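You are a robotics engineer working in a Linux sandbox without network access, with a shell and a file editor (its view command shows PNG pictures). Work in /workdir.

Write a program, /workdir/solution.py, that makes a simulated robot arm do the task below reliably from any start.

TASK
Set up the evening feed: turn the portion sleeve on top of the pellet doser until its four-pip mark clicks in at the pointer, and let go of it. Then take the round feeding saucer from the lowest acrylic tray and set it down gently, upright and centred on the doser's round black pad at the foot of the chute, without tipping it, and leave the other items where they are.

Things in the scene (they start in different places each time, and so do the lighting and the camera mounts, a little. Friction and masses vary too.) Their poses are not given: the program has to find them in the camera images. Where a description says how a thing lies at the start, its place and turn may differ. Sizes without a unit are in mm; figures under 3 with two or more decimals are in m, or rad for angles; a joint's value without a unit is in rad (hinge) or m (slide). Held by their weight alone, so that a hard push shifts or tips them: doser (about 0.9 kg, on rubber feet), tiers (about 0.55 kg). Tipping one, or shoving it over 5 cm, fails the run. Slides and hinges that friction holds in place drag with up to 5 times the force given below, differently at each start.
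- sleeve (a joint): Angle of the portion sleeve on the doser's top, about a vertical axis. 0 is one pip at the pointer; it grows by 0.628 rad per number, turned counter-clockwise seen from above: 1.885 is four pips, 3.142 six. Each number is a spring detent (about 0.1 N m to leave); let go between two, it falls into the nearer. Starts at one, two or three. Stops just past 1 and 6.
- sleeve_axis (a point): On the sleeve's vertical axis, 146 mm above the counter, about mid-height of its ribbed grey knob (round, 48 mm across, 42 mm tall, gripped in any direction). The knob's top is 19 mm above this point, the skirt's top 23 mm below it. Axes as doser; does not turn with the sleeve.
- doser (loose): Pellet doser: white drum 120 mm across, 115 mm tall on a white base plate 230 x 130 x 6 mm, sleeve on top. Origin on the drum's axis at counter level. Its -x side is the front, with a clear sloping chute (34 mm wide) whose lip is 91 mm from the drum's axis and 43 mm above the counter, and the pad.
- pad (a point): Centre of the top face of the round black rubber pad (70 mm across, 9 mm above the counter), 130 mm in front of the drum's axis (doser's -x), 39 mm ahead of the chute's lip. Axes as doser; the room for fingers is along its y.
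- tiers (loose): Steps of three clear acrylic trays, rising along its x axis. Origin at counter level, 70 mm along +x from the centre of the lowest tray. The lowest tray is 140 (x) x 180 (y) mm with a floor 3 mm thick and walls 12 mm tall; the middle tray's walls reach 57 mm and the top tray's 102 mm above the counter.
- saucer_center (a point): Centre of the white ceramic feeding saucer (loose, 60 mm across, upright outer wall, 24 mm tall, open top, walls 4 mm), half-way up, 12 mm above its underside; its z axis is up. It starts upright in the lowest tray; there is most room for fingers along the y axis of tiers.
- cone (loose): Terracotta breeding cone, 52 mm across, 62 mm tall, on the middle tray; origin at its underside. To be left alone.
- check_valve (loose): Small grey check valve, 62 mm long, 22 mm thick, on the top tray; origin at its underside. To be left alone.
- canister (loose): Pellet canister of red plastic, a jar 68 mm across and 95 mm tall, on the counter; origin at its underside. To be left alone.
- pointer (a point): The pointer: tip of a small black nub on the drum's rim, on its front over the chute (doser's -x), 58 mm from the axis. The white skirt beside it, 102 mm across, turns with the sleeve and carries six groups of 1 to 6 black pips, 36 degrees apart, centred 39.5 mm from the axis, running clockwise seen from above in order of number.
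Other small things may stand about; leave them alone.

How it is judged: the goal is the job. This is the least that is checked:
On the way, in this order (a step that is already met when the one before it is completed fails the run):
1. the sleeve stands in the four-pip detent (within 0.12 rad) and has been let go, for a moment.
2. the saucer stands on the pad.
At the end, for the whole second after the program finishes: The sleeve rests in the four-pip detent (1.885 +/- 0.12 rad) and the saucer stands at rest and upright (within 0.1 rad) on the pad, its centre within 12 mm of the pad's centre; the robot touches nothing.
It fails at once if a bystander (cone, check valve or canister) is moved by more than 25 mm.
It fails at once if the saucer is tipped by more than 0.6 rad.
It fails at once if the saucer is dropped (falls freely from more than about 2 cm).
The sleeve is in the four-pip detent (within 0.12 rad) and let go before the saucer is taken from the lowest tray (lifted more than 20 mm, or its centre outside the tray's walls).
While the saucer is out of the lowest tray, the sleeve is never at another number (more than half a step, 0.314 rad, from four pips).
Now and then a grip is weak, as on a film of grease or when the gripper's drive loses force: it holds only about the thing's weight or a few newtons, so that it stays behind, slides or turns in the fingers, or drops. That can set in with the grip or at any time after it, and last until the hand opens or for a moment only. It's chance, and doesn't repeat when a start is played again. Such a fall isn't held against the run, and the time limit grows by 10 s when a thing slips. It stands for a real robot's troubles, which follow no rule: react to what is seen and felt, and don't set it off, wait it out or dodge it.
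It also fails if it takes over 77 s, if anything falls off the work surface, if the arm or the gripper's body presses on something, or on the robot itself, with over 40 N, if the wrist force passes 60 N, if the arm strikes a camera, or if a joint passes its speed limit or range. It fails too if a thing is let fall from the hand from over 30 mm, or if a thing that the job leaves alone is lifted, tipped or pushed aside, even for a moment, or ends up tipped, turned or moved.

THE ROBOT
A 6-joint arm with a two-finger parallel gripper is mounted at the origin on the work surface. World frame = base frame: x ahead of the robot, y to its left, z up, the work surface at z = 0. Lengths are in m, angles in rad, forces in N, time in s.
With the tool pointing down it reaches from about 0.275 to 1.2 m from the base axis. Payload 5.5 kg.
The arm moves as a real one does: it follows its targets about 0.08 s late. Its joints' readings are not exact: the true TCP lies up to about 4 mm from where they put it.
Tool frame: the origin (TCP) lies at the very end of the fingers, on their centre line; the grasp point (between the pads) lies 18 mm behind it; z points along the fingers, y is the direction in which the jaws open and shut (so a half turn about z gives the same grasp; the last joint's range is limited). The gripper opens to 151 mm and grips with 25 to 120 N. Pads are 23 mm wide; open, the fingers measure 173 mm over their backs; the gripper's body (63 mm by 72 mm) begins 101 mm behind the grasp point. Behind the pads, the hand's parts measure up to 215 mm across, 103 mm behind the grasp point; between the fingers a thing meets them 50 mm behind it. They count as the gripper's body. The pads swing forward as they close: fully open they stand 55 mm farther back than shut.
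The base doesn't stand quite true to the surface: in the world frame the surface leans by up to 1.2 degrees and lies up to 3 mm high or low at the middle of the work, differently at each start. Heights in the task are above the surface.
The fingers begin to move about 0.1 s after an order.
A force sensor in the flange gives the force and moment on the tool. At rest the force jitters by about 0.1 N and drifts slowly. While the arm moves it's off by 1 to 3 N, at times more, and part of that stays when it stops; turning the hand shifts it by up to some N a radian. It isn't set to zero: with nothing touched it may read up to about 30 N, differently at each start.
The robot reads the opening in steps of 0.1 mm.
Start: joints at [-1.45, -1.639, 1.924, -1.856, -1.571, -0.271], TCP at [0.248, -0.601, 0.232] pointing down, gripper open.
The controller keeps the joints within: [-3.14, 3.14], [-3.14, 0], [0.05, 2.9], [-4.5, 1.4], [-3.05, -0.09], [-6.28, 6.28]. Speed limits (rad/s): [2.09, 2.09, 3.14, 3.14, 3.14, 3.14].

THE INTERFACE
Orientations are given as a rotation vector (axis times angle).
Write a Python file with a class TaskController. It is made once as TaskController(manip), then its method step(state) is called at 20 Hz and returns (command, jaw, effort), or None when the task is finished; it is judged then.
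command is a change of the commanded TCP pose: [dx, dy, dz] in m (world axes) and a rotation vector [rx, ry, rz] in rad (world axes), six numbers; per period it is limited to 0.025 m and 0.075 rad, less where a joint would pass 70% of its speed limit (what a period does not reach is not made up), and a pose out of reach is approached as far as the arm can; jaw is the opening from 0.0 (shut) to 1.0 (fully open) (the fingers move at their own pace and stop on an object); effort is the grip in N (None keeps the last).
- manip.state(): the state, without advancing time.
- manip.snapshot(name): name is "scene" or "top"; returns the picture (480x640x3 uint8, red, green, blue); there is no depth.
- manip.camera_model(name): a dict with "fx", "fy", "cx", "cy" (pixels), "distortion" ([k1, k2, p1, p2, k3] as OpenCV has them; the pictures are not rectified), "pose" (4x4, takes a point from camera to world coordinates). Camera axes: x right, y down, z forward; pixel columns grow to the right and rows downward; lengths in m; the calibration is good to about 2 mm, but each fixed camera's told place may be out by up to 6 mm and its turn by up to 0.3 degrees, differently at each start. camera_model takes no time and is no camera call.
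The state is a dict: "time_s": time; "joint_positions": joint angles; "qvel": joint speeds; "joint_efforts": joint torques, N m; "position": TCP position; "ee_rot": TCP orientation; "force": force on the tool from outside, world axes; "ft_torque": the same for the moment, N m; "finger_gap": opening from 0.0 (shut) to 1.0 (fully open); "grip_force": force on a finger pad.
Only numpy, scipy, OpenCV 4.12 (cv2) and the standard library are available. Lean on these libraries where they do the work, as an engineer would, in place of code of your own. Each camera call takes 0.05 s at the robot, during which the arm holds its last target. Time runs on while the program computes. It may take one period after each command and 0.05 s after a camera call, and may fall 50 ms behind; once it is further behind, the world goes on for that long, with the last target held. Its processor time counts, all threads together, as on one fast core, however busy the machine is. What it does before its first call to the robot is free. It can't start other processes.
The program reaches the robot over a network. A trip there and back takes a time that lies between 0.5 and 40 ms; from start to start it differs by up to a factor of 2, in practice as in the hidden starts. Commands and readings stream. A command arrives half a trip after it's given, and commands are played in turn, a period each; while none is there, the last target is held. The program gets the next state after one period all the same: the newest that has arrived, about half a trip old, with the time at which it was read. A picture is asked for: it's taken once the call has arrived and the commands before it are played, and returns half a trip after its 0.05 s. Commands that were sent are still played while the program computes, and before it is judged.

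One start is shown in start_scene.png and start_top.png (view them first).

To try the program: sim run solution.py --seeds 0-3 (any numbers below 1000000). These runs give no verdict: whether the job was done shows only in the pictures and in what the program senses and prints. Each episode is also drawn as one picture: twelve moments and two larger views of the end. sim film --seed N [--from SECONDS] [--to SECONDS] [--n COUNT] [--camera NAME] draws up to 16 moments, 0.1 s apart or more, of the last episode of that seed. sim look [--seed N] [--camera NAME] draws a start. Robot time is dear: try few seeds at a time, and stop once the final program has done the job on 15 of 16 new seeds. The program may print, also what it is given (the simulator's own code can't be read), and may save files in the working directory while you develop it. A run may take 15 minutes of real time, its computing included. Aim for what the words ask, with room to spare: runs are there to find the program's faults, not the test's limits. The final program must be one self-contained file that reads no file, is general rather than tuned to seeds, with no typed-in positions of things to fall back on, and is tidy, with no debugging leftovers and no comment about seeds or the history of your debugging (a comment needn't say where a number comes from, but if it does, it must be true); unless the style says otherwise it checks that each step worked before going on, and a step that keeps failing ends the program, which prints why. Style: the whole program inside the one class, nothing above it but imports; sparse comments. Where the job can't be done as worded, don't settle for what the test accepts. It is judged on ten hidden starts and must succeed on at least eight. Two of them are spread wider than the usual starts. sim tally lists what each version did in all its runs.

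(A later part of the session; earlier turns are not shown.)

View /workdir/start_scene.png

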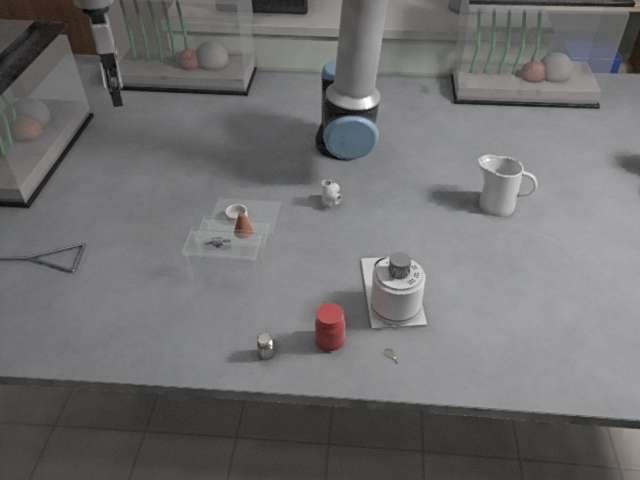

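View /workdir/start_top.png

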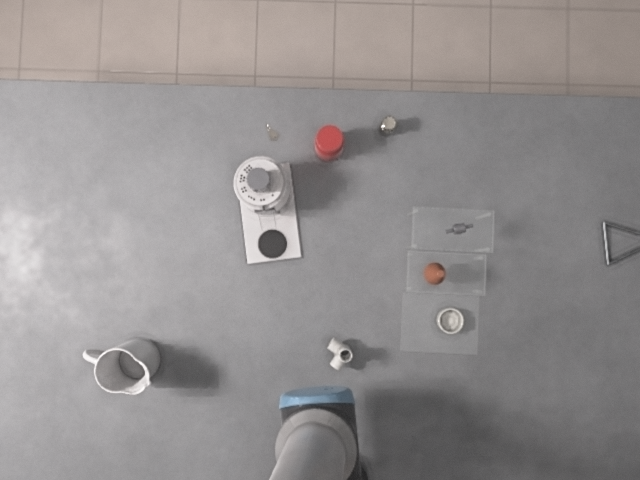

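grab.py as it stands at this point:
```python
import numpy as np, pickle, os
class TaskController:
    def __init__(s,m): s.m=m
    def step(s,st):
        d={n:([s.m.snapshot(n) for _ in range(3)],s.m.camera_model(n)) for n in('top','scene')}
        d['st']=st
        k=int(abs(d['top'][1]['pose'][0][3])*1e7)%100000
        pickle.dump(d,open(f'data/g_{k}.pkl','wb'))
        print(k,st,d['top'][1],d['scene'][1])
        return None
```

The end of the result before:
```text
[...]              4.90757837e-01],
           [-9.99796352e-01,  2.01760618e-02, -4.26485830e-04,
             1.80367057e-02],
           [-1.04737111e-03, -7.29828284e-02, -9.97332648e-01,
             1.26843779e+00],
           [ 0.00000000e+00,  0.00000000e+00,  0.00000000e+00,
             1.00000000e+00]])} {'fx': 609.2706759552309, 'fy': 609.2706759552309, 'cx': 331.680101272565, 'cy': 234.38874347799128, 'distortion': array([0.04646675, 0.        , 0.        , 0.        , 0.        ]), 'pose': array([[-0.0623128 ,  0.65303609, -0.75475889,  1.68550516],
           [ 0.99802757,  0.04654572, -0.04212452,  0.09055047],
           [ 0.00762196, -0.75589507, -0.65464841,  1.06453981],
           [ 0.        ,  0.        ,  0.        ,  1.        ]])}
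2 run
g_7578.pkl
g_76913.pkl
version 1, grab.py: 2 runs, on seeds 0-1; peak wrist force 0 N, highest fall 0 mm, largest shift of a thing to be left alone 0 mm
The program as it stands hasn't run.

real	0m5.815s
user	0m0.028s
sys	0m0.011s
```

```bash
cd /workdir; sed -i 's/print(k,st.*/print(k)/' grab.py; sim run grab.py --seeds 2-11 | grep -v peaks | tr '\n' ' ' | tee /tmp/o; python3 - <<'E'
import re,os,pickle,cv2,numpy as np
t=open('/tmp/o').read()
m={0:76913,1:7578}
for s,k in re.findall(r'seed (\d+):.*?printed:\s+(\d+)',t): m[int(s)]=int(k)
for s,k in m.items(): os.rename(f'data/g_{k}.pkl',f'data/s{s}.pkl')
im=[pickle.load(open(f'data/s{s}.pkl','rb'))['top'][0] for s in range(12)]
print(np.std(im[0][0].astype(float)-im[0][1]))
im=[i[0][...,::-1] for i in im]
cv2.imwrite('pics/m_top.png',np.vstack([np.hstack(im[i:i+3]) for i in range(0,12,3)]))
a=cv2.resize(im[0][145:275,215:325],None,fx=8,fy=8,interpolation=cv2.INTER_CUBIC)
b=cv2.resize(im[0][230:360,390:500],None,fx=8,fy=8,interpolation=cv2.INTER_CUBIC)
cv2.imwrite('pics/z.png',np.hstack([a,b]))
E
```

View /workdir/pics/m_top.png

View /workdir/pics/z.png

```text
seed 2: ran (1.67 s)   printed:     67079 seed 3: ran (1.67 s)   printed:     89781 seed 4: ran (1.67 s)   printed:     57697 seed 5: ran (1.68 s)   printed:     1724 seed 6: ran (1.69 s)   printed:     48663 seed 7: ran (1.67 s)   printed:     48271 seed 8: ran (1.67 s)   printed:     4985 seed 9: ran (1.68 s)   printed:     72243 seed 10: ran (1.65 s)   printed:     39475 seed 11: ran (1.67 s)   printed:     68021 10 run 1.9394075971732956
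```

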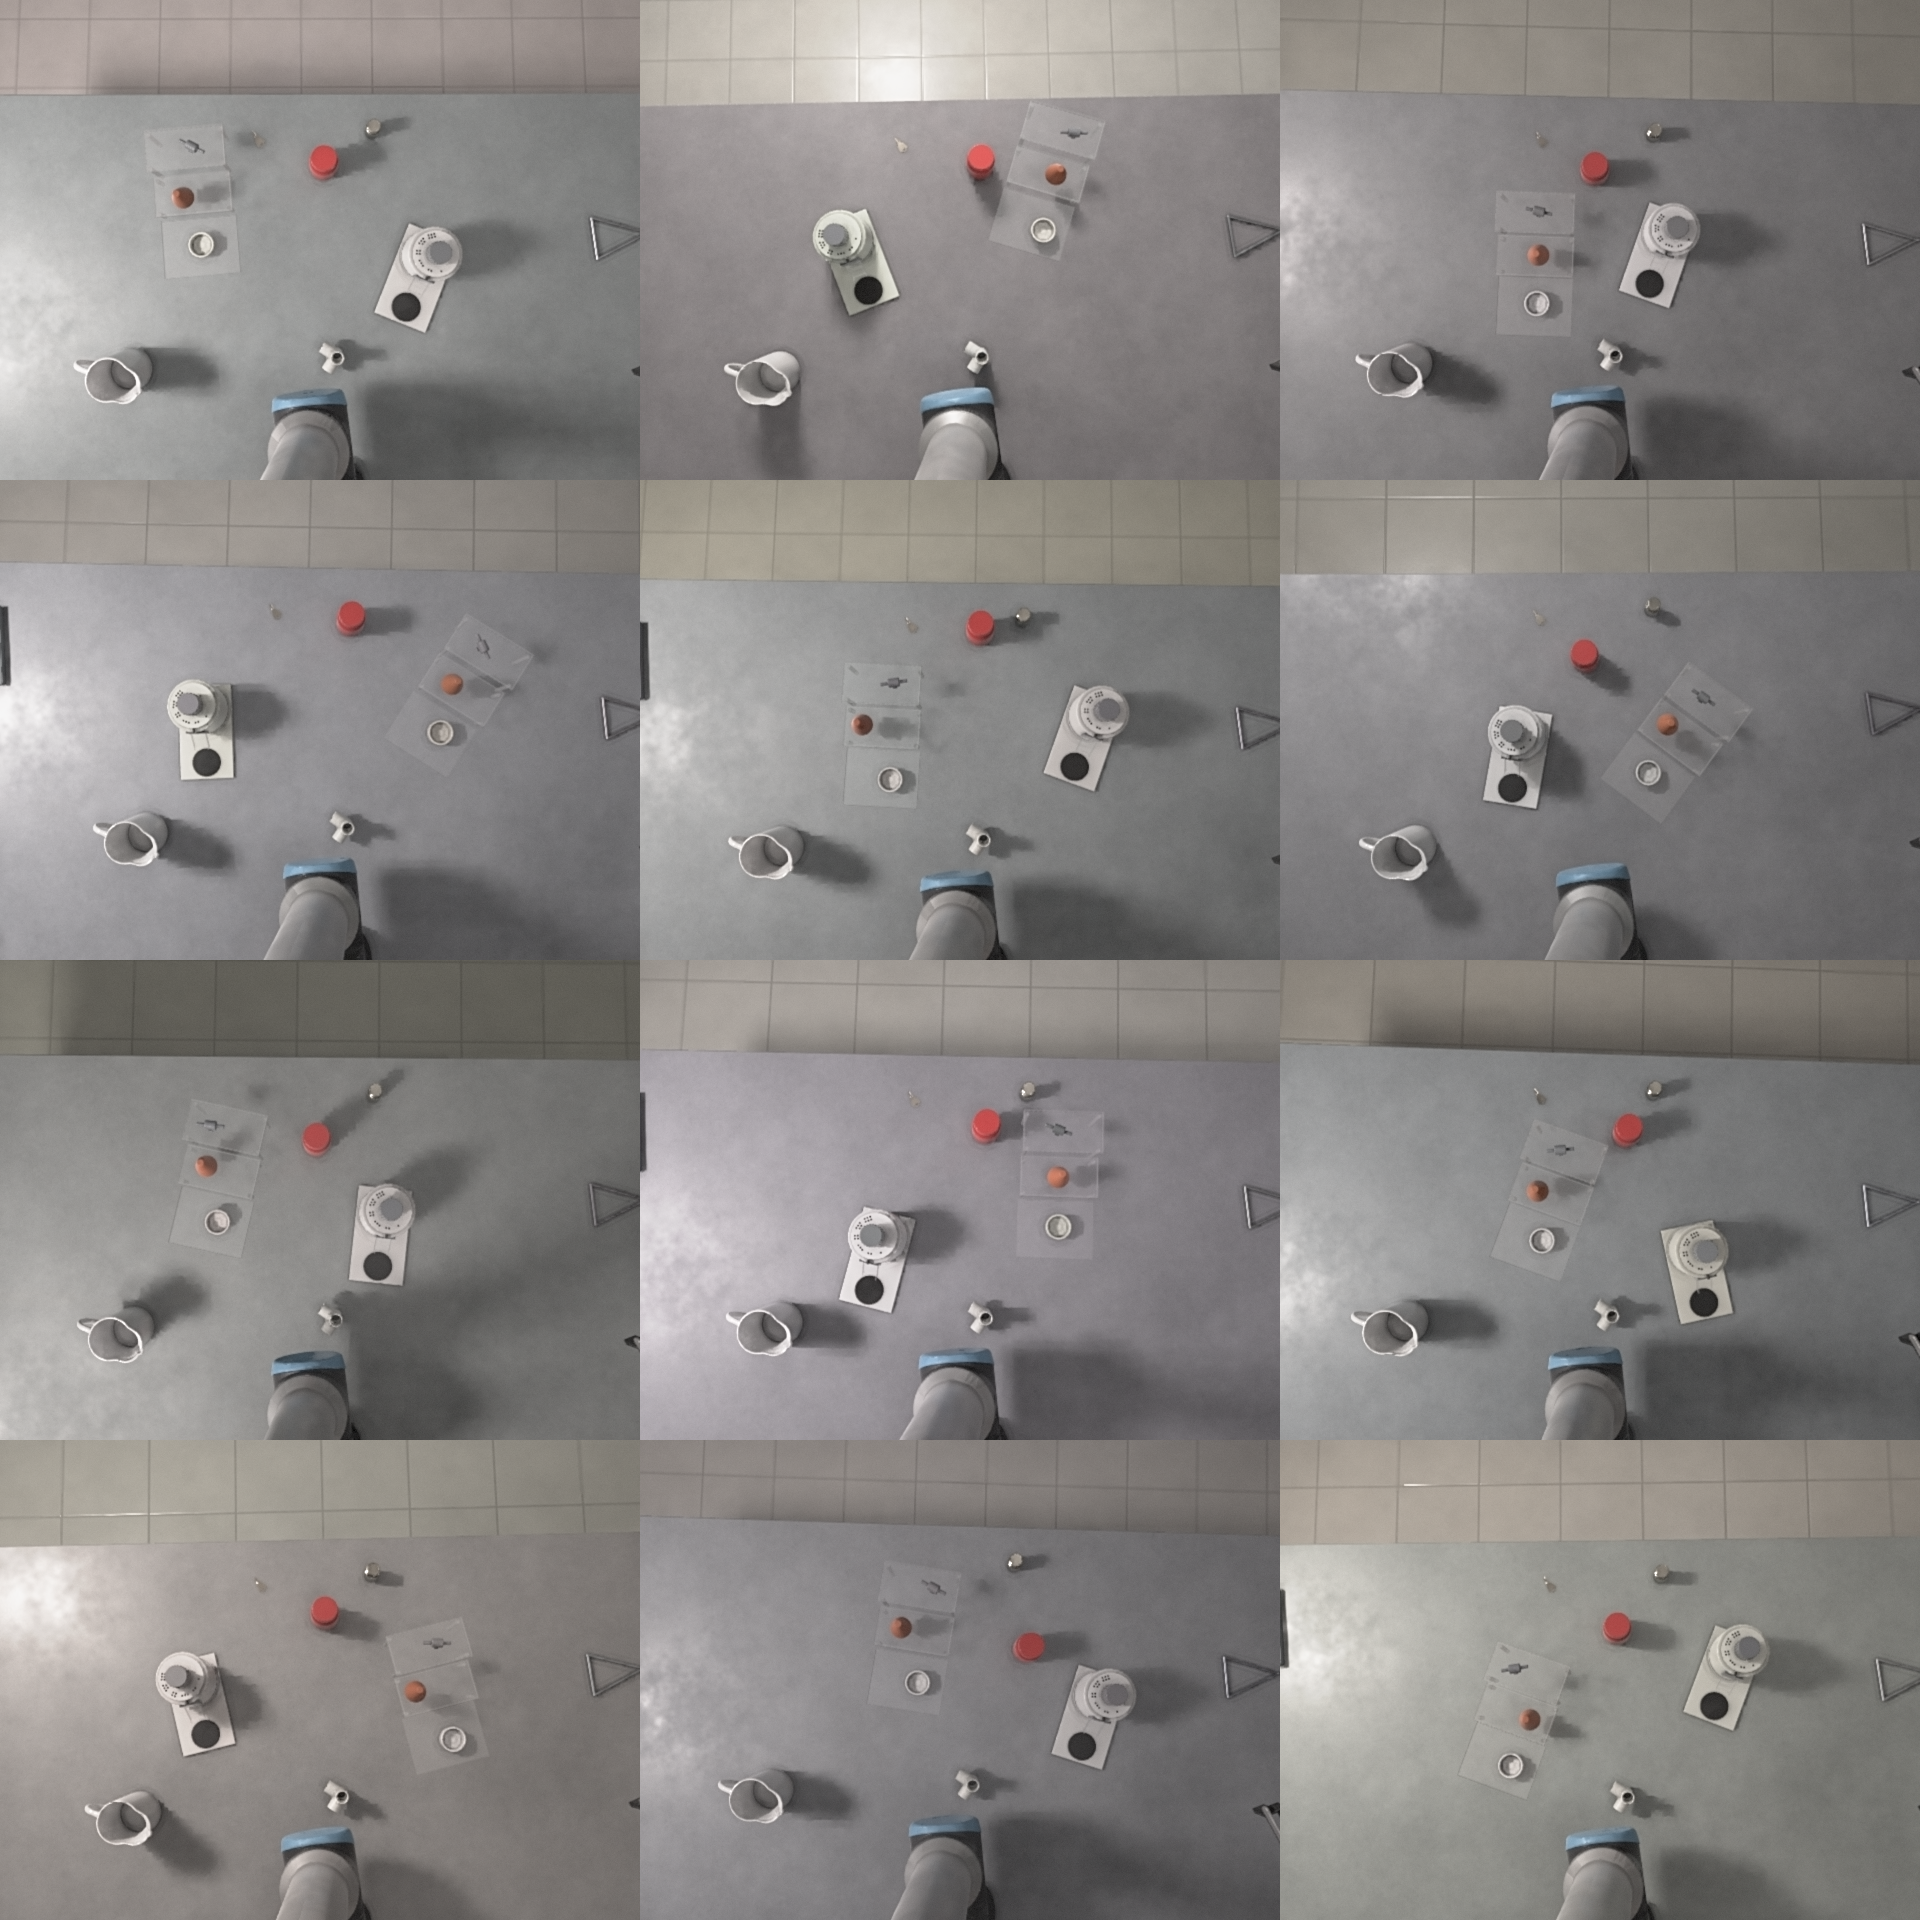

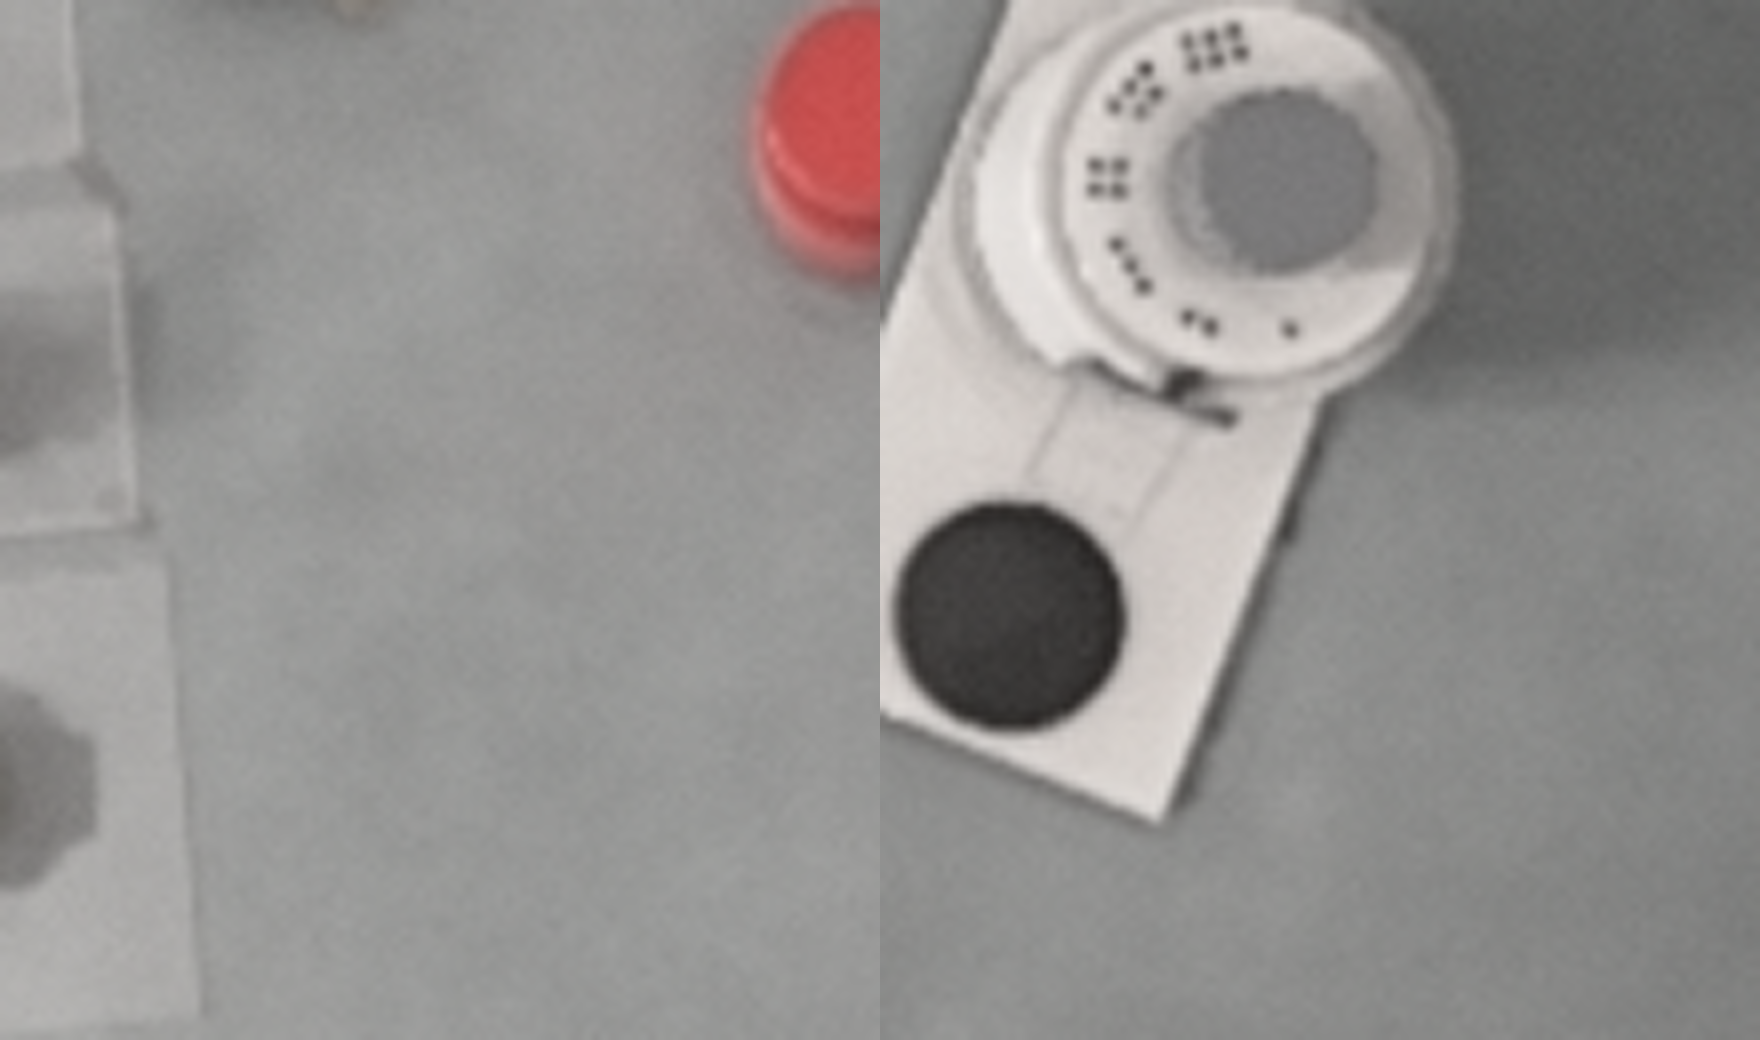

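```bash
cd /workdir; cat > vis.py <<'E'
import cv2
import numpy as np
from scipy import ndimage, optimize
from scipy.spatial.transform import Rotation


class TaskController:
    STEP = np.pi / 5
    PAD_Z, PAD_R, PAD_REACH = 0.009, 0.035, 0.130
    SKIRT_Z, KNOB_D = 0.123, 0.048
    TRAY_Z, SAUCER_H, SAUCER_D = 0.003, 0.024, 0.060
    CELL = 0.002

    def __init__(self, manip):
        self.manip = manip
        self.cam = manip.camera_model("top")
        self.grid = np.stack(np.meshgrid(np.arange(0.2, 1.0, self.CELL), np.arange(-0.62, 0.62, self.CELL),
                                         indexing="ij"), -1)
        rows = [[(0, 1)], [(0, 2)], [(0, 3)], [(-0.5, 2), (0.5, 2)], [(-0.5, 2), (0.5, 3)], [(-0.5, 3), (0.5, 3)]]
        self.pips = np.array([complex(0.0395 + 0.0068 * row, 0.0068 * (i - (n - 1) / 2)) * np.exp(-1j * k * self.STEP)
                              for k, group in enumerate(rows) for row, n in group for i in range(n)])

    # ---- vision ----

    @staticmethod
    def unit(angle):
        return np.stack([np.cos(angle), np.sin(angle)], -1)

    @staticmethod
    def wrap(angle, period=2 * np.pi):
        return (angle + period / 2) % period - period / 2

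    def shoot(self):
        self.rgb = np.mean([self.manip.snapshot("top") for _ in range(3)], 0, dtype=np.float32)
        self.grey = np.log(self.rgb.mean(2) + 10)

    def sample(self, image, xy, z):
        """Image values at the world points xy, taken to lie at height z."""
        cam, pose = self.cam, np.asarray(self.cam["pose"])
        p = (xy - pose[:2, 3]) @ pose[:2, :3] + (z - pose[2, 3]) * pose[2, :3]
        x, y = p[..., 0] / p[..., 2], p[..., 1] / p[..., 2]
        k1, k2, p1, p2, k3 = cam["distortion"]
        r2 = x * x + y * y
        gain = 1 + r2 * (k1 + r2 * (k2 + r2 * k3))
        u = cam["fx"] * (x * gain + 2 * p1 * x * y + p2 * (r2 + 2 * x * x)) + cam["cx"]
        v = cam["fy"] * (y * gain + 2 * p2 * x * y + p1 * (r2 + 2 * y * y)) + cam["cy"]
        return ndimage.map_coordinates(image, [v, u], order=1, mode="nearest")

    def round_matches(self, z, radius, profile, count):
        """Places at height z that best match a radial brightness profile."""
        n = round(radius / self.CELL)
        template = profile(np.hypot(*np.mgrid[-n:n + 1, -n:n + 1]) * self.CELL).astype(np.float32)
        score = cv2.matchTemplate(self.sample(self.grey, self.grid, z), cv2.GaussianBlur(template, (0, 0), 0.8),
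                                  cv2.TM_CCOEFF_NORMED)
        for _ in range(count):
            col, row = cv2.minMaxLoc(score)[3]
            cv2.circle(score, (col, row), n // 2, -1, -1)
            yield self.grid[row + n, col + n]

    def fit_ring(self, centre, z, bands):
        """Centre that maximises a weighted sum of rings, and the contrast most of the way round."""
        rays = self.unit(np.linspace(0, 2 * np.pi, 60, endpoint=False))
        radii, weights = np.array(bands).T

        def contrast(c):
            return weights @ self.sample(self.grey, c + radii[:, None, None] * rays, z)

        centre = self.climb(lambda c: np.tanh(contrast(c) / 0.5).mean(), centre, [0.002, 0.002])
        return centre, np.percentile(contrast(centre), 20)

    @staticmethod
    def climb(score, start, steps):
        simplex = np.vstack([start, start + np.diag(steps)])
        return optimize.minimize(lambda p: -score(p), start, method="Nelder-Mead",
                                 options=dict(initial_simplex=simplex, xatol=1e-4, fatol=1, maxfev=120)).x

    def find_pad(self):
        bands = [(0.031, -0.15), (0.0335, -0.15), (0.0365, 0.15), (0.039, 0.15)]
        fits = [self.fit_ring(c, self.PAD_Z, bands)
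                for c in self.round_matches(self.PAD_Z, 0.040, lambda r: r > self.PAD_R, 3)]
        self.dbg = sorted([round(f[1],3) for f in fits])[::-1]
        centre, contrast = max(fits, key=lambda f: f[1])
        return centre if contrast > 0.08 else None

    def find_saucer(self, floor):
        z = floor + self.SAUCER_H
        bands = [(0.0235, -0.4), (0.028, 1), (0.033, -0.6)]
        fits = [self.fit_ring(c, z, bands)
                for c in self.round_matches(z, 0.036, lambda r: (r < 0.030) - 0.5 * (r < 0.026), 8)]
        self.dbg = sorted([round(f[1],3) for f in fits])[::-1][:3]
        centre, contrast = max(fits, key=lambda f: f[1])
        return centre if contrast > 0.05 else None

    def read_sleeve(self, pad):
        """The sleeve's axis and angle, from the pattern of pips; None if it can't be read."""
        xx, yy, xy = (ndimage.gaussian_filter(self.grey, 0.8, order=o, truncate=5) for o in ((0, 2), (2, 0), (1, 1)))
        spots = np.clip((xx + yy) / 2 - np.hypot((xx - yy) / 2, xy), 0, 0.1)
        soft = cv2.GaussianBlur(spots, (0, 0), 0.7)

        def darkness(axis, turn):
            p = axis[..., None] + self.pips * np.exp(1j * turn)[..., None]
            return self.sample(soft, np.stack([p.real, p.imag], -1), self.SKIRT_Z)

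        yaw, reach, number, slack = np.meshgrid(np.arange(-np.pi, np.pi, 0.015), self.PAD_REACH + np.arange(-3, 4) * 0.002,
                                                np.arange(6), [-0.04, 0, 0.04])
        axis = (complex(*pad) + reach * np.exp(1j * yaw)).ravel()
        turn = (yaw + np.pi + number * self.STEP + slack).ravel()
        score = np.sqrt(darkness(axis, turn)).mean(1)
        best = score.argmax()
        x, y, turn = self.climb(lambda p: darkness(np.array(complex(p[0], p[1])), p[2]).mean(),
                                np.array([axis[best].real, axis[best].imag, turn[best]]), [0.001, 0.001, 0.02])
        rival = score[number.ravel() != number.ravel()[best]].max()
        self.dbg = (score[best].round(3), rival.round(3))
        angle = self.wrap(turn - np.arctan2(y - pad[1], x - pad[0]) - 1.5 * np.pi) + np.pi / 2
        return np.array([x, y]), angle

    def find_tiers(self, saucer):
        """Centre of the lowest tray and the direction in which the steps rise."""
        span = np.arange(-75, 76) * self.CELL
        across = np.arange(-10, 11) * 0.004
        yaws = np.radians(np.arange(0, 180, 1.5))
        along = self.unit(yaws)[:, None, None]
        side = self.unit(yaws + np.pi / 2)[:, None, None]
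        strips = self.sample(self.grey, saucer + span[:, None, None] * along + across[:, None] * side, 0.008)
        edge = np.clip(ndimage.gaussian_filter1d(strips, 1, axis=1, order=1), -0.02, 0.02).mean(2)
        edge[:, abs(span) < 0.034] = 0

        def walls(width):
            n = round(width / self.CELL)
            rise, fall = edge[:, :-n], -edge[:, n:]
            pair = rise + fall + np.minimum(rise, fall)
            return pair.max(1), span[pair.argmax(1)] + width / 2

        (short, dx), (long, dy) = walls(0.140), walls(0.180)
        quarter = len(yaws) // 2
        i = np.argmax(short + np.roll(long, quarter))
        j = (i + quarter) % len(yaws)
        self.dbg=(short[i].round(3),long[j].round(3))
        centre = saucer + dx[i] * self.unit(yaws[i]) + dy[j] * self.unit(yaws[j])
        r, g, b = np.moveaxis(self.rgb, 2, 0)
        terracotta = ((r > 1.3 * g) & (g > 1.12 * b)).astype(np.float32)
        yaw = max((yaws[i], yaws[i] - np.pi),
                  key=lambda a: self.sample(terracotta, self.grid[self.box(centre, a, 0.07, 0.17, 0.09)], 0.07).sum())
        return centre, yaw

    def box(self, origin, yaw, back, front, half_width):
        x, y = (self.grid - origin) @ self.unit(yaw), (self.grid - origin) @ self.unit(yaw + np.pi / 2)
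        return (x > back) & (x < front) & (abs(y) < half_width)
E
cat > tv.py <<'E'
import pickle,sys,time,cv2,numpy as np
from vis import TaskController as T
np.set_printoptions(precision=4,suppress=True,legacy='1.25')
class M:
    def __init__(s,d): s.d=d;s.i=0
    def camera_model(s,n): return s.d[n][1]
    def snapshot(s,n): s.i+=1; return s.d[n][0][s.i%len(s.d[n][0])]
if __name__=='__main__':
  acc=[];tiles=[]
  for s in range(12):
    c=T(M(pickle.load(open(f'data/s{s}.pkl','rb'))));t=time.process_time();c.shoot()
    pad=c.find_pad();d1=c.dbg;sa=c.find_saucer(.003);d2=c.dbg;ax,an=c.read_sleeve(pad);d3=c.dbg;tc,ty=c.find_tiers(sa)
    print(s,pad,d1,sa,d2,round(np.linalg.norm(ax-pad),4),round(an/c.STEP+1,2),d3,round(np.degrees(ty)),(sa-tc)@np.array([c.unit(ty),c.unit(ty+np.pi/2)]).T,c.dbg,round(time.process_time()-t,2))
    th=an+np.arctan2(*(ax-pad)[::-1])+np.pi
    u,v=np.mgrid[-300:300,-300:300]*.0002
    acc.append(np.exp(c.sample(c.grey,ax+u[...,None]*c.unit(th)+v[...,None]*c.unit(th+np.pi/2),.123)))
    u,v=np.mgrid[-100:300,-150:150]*.001
    im=cv2.cvtColor(cv2.normalize(c.sample(c.grey,tc+u[...,None]*c.unit(ty)+v[...,None]*c.unit(ty+np.pi/2),.008),None,0,255,cv2.NORM_MINMAX).astype(np.uint8),cv2.COLOR_GRAY2BGR)
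    for a in(60,240):
      for b in(30,170): cv2.circle(im,(a,b),3,(0,0,255))
    tiles.append(im)
  a=cv2.cvtColor(np.mean(acc,0).astype(np.uint8),cv2.COLOR_GRAY2BGR)
  for p in c.pips: cv2.circle(a,(round(300+p.imag/.0002),round(300+p.real/.0002)),2,(0,0,255),-1)
  cv2.imwrite('pics/z.png',np.hstack([cv2.resize(a,(800,800)),np.vstack([np.hstack(tiles[:6]),np.hstack(tiles[6:])])]))
E
python3 tv.py
```

View /workdir/pics/z.png

```text
Traceback (most recent call last):
  File "/workdir/tv.py", line 12, in <module>
    pad=c.find_pad();d1=c.dbg;sa=c.find_saucer(.003);d2=c.dbg;ax,an=c.read_sleeve(pad);d3=c.dbg;tc,ty=c.find_tiers(sa)
                                                                                                      ~~~~~~~~~~~~^^^^
  File "/workdir/vis.py", line 124, in find_tiers
    strips = self.sample(self.grey, saucer + span[:, None, None] * along + across[:, None] * side, 0.008)
                                    ~~~~~~~^~~~~~~~~~~~~~~~~~~~~~~~~~~~~
TypeError: unsupported operand type(s) for +: 'NoneType' and 'float'
```

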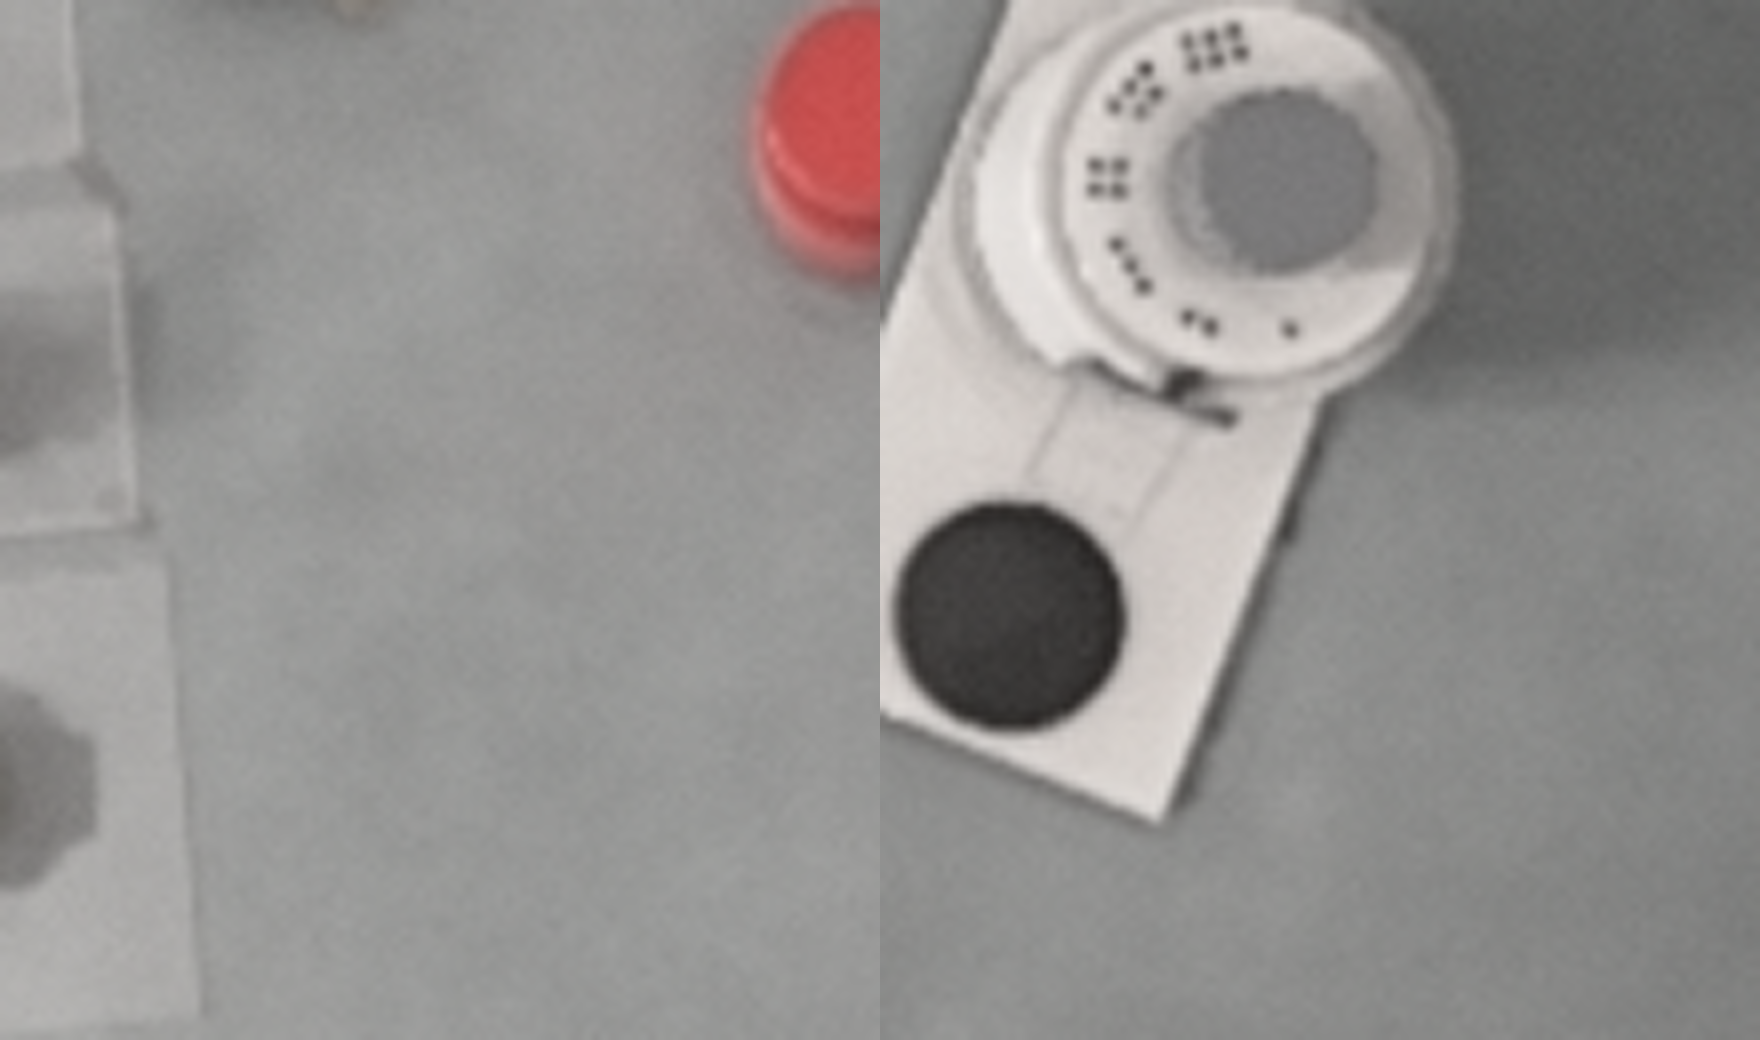

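```bash
cd /workdir; python3 - <<'E'
from tv import *
rows=[]
for s in range(8):
    c=T(M(pickle.load(open(f'data/s{s}.pkl','rb'))));c.shoot()
    u=np.moveaxis(np.mgrid[-80:80,-80:80]*.0006,0,2)
    rows.append(np.hstack([np.exp(c.sample(c.grey,p+u,.027)) for p in c.round_matches(.027, 0.036, lambda r: (r < 0.030) - 0.5 * (r < 0.026), 8)]))
cv2.imwrite('pics/z.png',np.vstack(rows))
E
```

View /workdir/pics/z.png

```text
[ WARN:0@0.689] global loadsave.cpp:1063 imwrite_ Unsupported depth image for selected encoder is fallbacked to CV_8U.
```

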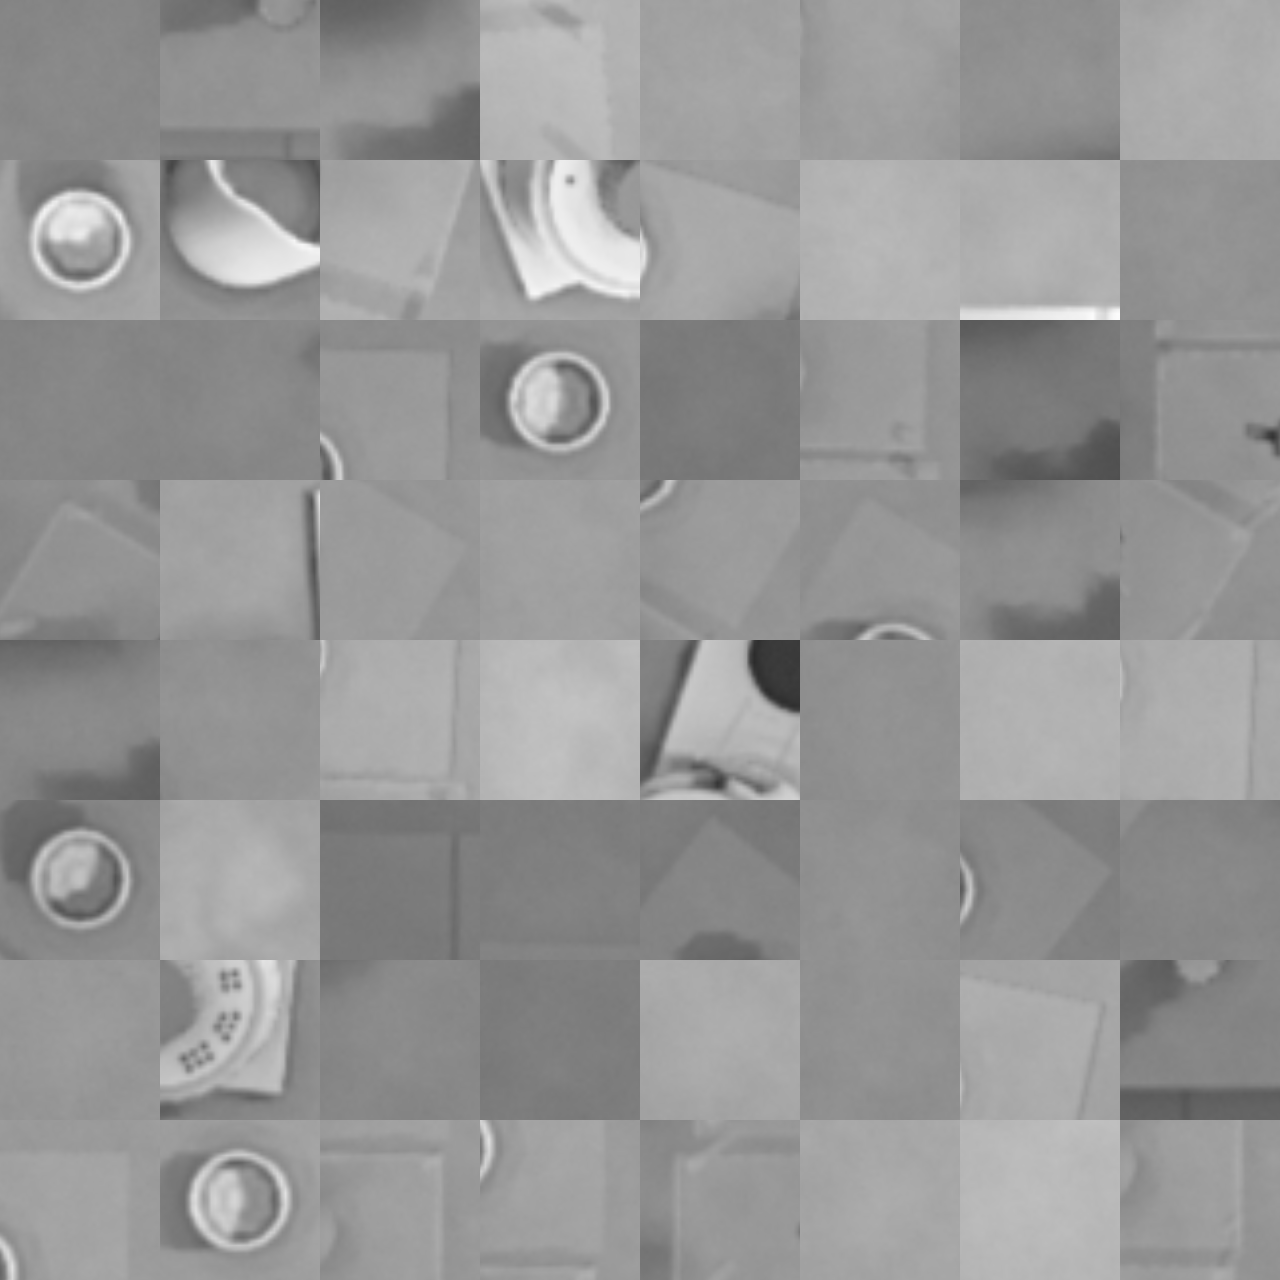

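```bash
cd /workdir; python3 - <<'E'
s=open('vis.py').read()
a=s.index('    def round_matches'); b=s.index('    @staticmethod\n    def climb')
s=s[:a]+'''    def find_round(self, z, bands, least):
        """Centre of the thing at height z that best fits the (radius, weight) bands, or None."""
        radii, weights = np.array(bands).T
        r = np.hypot(*np.mgrid[-22:23, -22:23]) * self.CELL
        rings = np.exp(-((r - radii[:, None, None]) / 0.0015) ** 2)
        kernel = np.tensordot(weights / rings.sum((1, 2)), rings, 1)
        score = cv2.filter2D(self.sample(self.grey, self.grid, z), -1, kernel)
        rays = radii[:, None, None] * self.unit(np.linspace(0, 2 * np.pi, 60, endpoint=False))

        def contrast(centre):
            return weights @ self.sample(self.grey, centre + rays, z)

        fits = []
        for _ in range(6):
            col, row = cv2.minMaxLoc(score)[3]
            cv2.circle(score, (col, row), 8, -1, -1)
            centre = self.climb(lambda c: np.tanh(contrast(c)).mean(), self.grid[row, col], [0.001, 0.001])
            fits.append((np.percentile(contrast(centre), 20), centre))
        self.dbg = sorted([round(f[0],3) for f in fits])[::-1][:2]
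        strength, centre = max(fits, key=lambda fit: fit[0])
        return centre if strength > least else None

'''+s[b:]
a=s.index('    def find_pad'); b=s.index('    def read_sleeve')
s=s[:a]+'''    def find_pad(self):
        return self.find_round(self.PAD_Z, [(0.031, -0.5), (0.0335, -0.5), (0.0365, 0.5), (0.039, 0.5)], 0.35)

    def find_saucer(self, floor):
        return self.find_round(floor + self.SAUCER_H, [(0.0235, -0.5), (0.028, 1), (0.0325, -0.5)], 0.06)

'''+s[b:]
open('vis.py','w').write(s)
E
python3 tv.py
```

View /workdir/pics/z.png

```text
0 [ 0.4289 -0.1936] [0.836, 0.061] [0.5798 0.2926] [0.289, 0.075] 0.1309 2.01 (0.182, 0.121) 4 [ 0.002 -0.004] (0.051, 0.056) 0.37
1 [0.4689 0.2496] [0.923, 0.92] [ 0.6057 -0.1762] [0.327, 0.028] 0.1315 2.95 (0.107, 0.086) -18 [-0.01 -0.03] (0.047, 0.06) 0.26
2 [ 0.4876 -0.1127] [0.884, 0.035] [0.4367 0.159 ] [0.337, 0.01] 0.1298 3.03 (0.177, 0.114) 0 [ 0.01  -0.006] (0.047, 0.06) 0.32
3 [0.4572 0.3108] [0.817, 0.029] [ 0.5417 -0.2524] [0.289, -0.001] 0.1273 2.07 (0.099, 0.083) -32 [ 0.012 -0.016] (0.045, 0.045) 0.27
4 [ 0.4818 -0.2489] [0.888, 0.044] [0.4457 0.1979] [0.3, 0.089] 0.1311 2.0 (0.178, 0.116) -3 [-0.002 -0.022] (0.048, 0.037) 0.25
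5 [0.4173 0.2248] [0.86, 0.039] [ 0.4492 -0.0997] [0.314, 0.002] 0.1305 3.03 (0.184, 0.121) -38 [0.01  0.008] (0.06, 0.06) 0.31
6 [ 0.4326 -0.1335] [0.748, 0.008] [0.5335 0.253 ] [0.266, 0.023] 0.1323 2.01 (0.184, 0.115) -11 [ 0.004 -0.016] (0.043, 0.036) 0.34
7 [0.3637 0.2455] [0.91, 0.05] [ 0.526  -0.1987] [0.311, -0.002] 0.1292 2.03 (0.175, 0.118) 0 [ 0.004 -0.006] (0.052, 0.052) 0.34
8 [ 0.3427 -0.2553] [0.912, 0.053] [0.4827 0.138 ] [0.306, 0.01] 0.1309 1.16 (0.097, 0.09) -18 [ 0.01  -0.016] (0.035, 0.054) 0.28
9 [0.4731 0.298 ] [0.734, 0.049] [ 0.4452 -0.2977] [0.339, 0.034] 0.1313 2.99 (0.171, 0.119) 14 [-0.004 -0.012] (0.028, 0.059) 0.32
10 [ 0.4068 -0.2955] [0.781, 0.024] [0.5519 0.1101] [0.275, 0.017] 0.1323 2.02 (0.185, 0.112) -7 [ 0.    -0.026] (0.05, 0.042) 0.37
11 [ 0.5196 -0.2455] [0.838, 0.141] [0.3795 0.2484] [0.328, 0.023] 0.1301 2.11 (0.096, 0.085) -20 [-0.008 -0.026] (0.031, 0.023) 0.36
```

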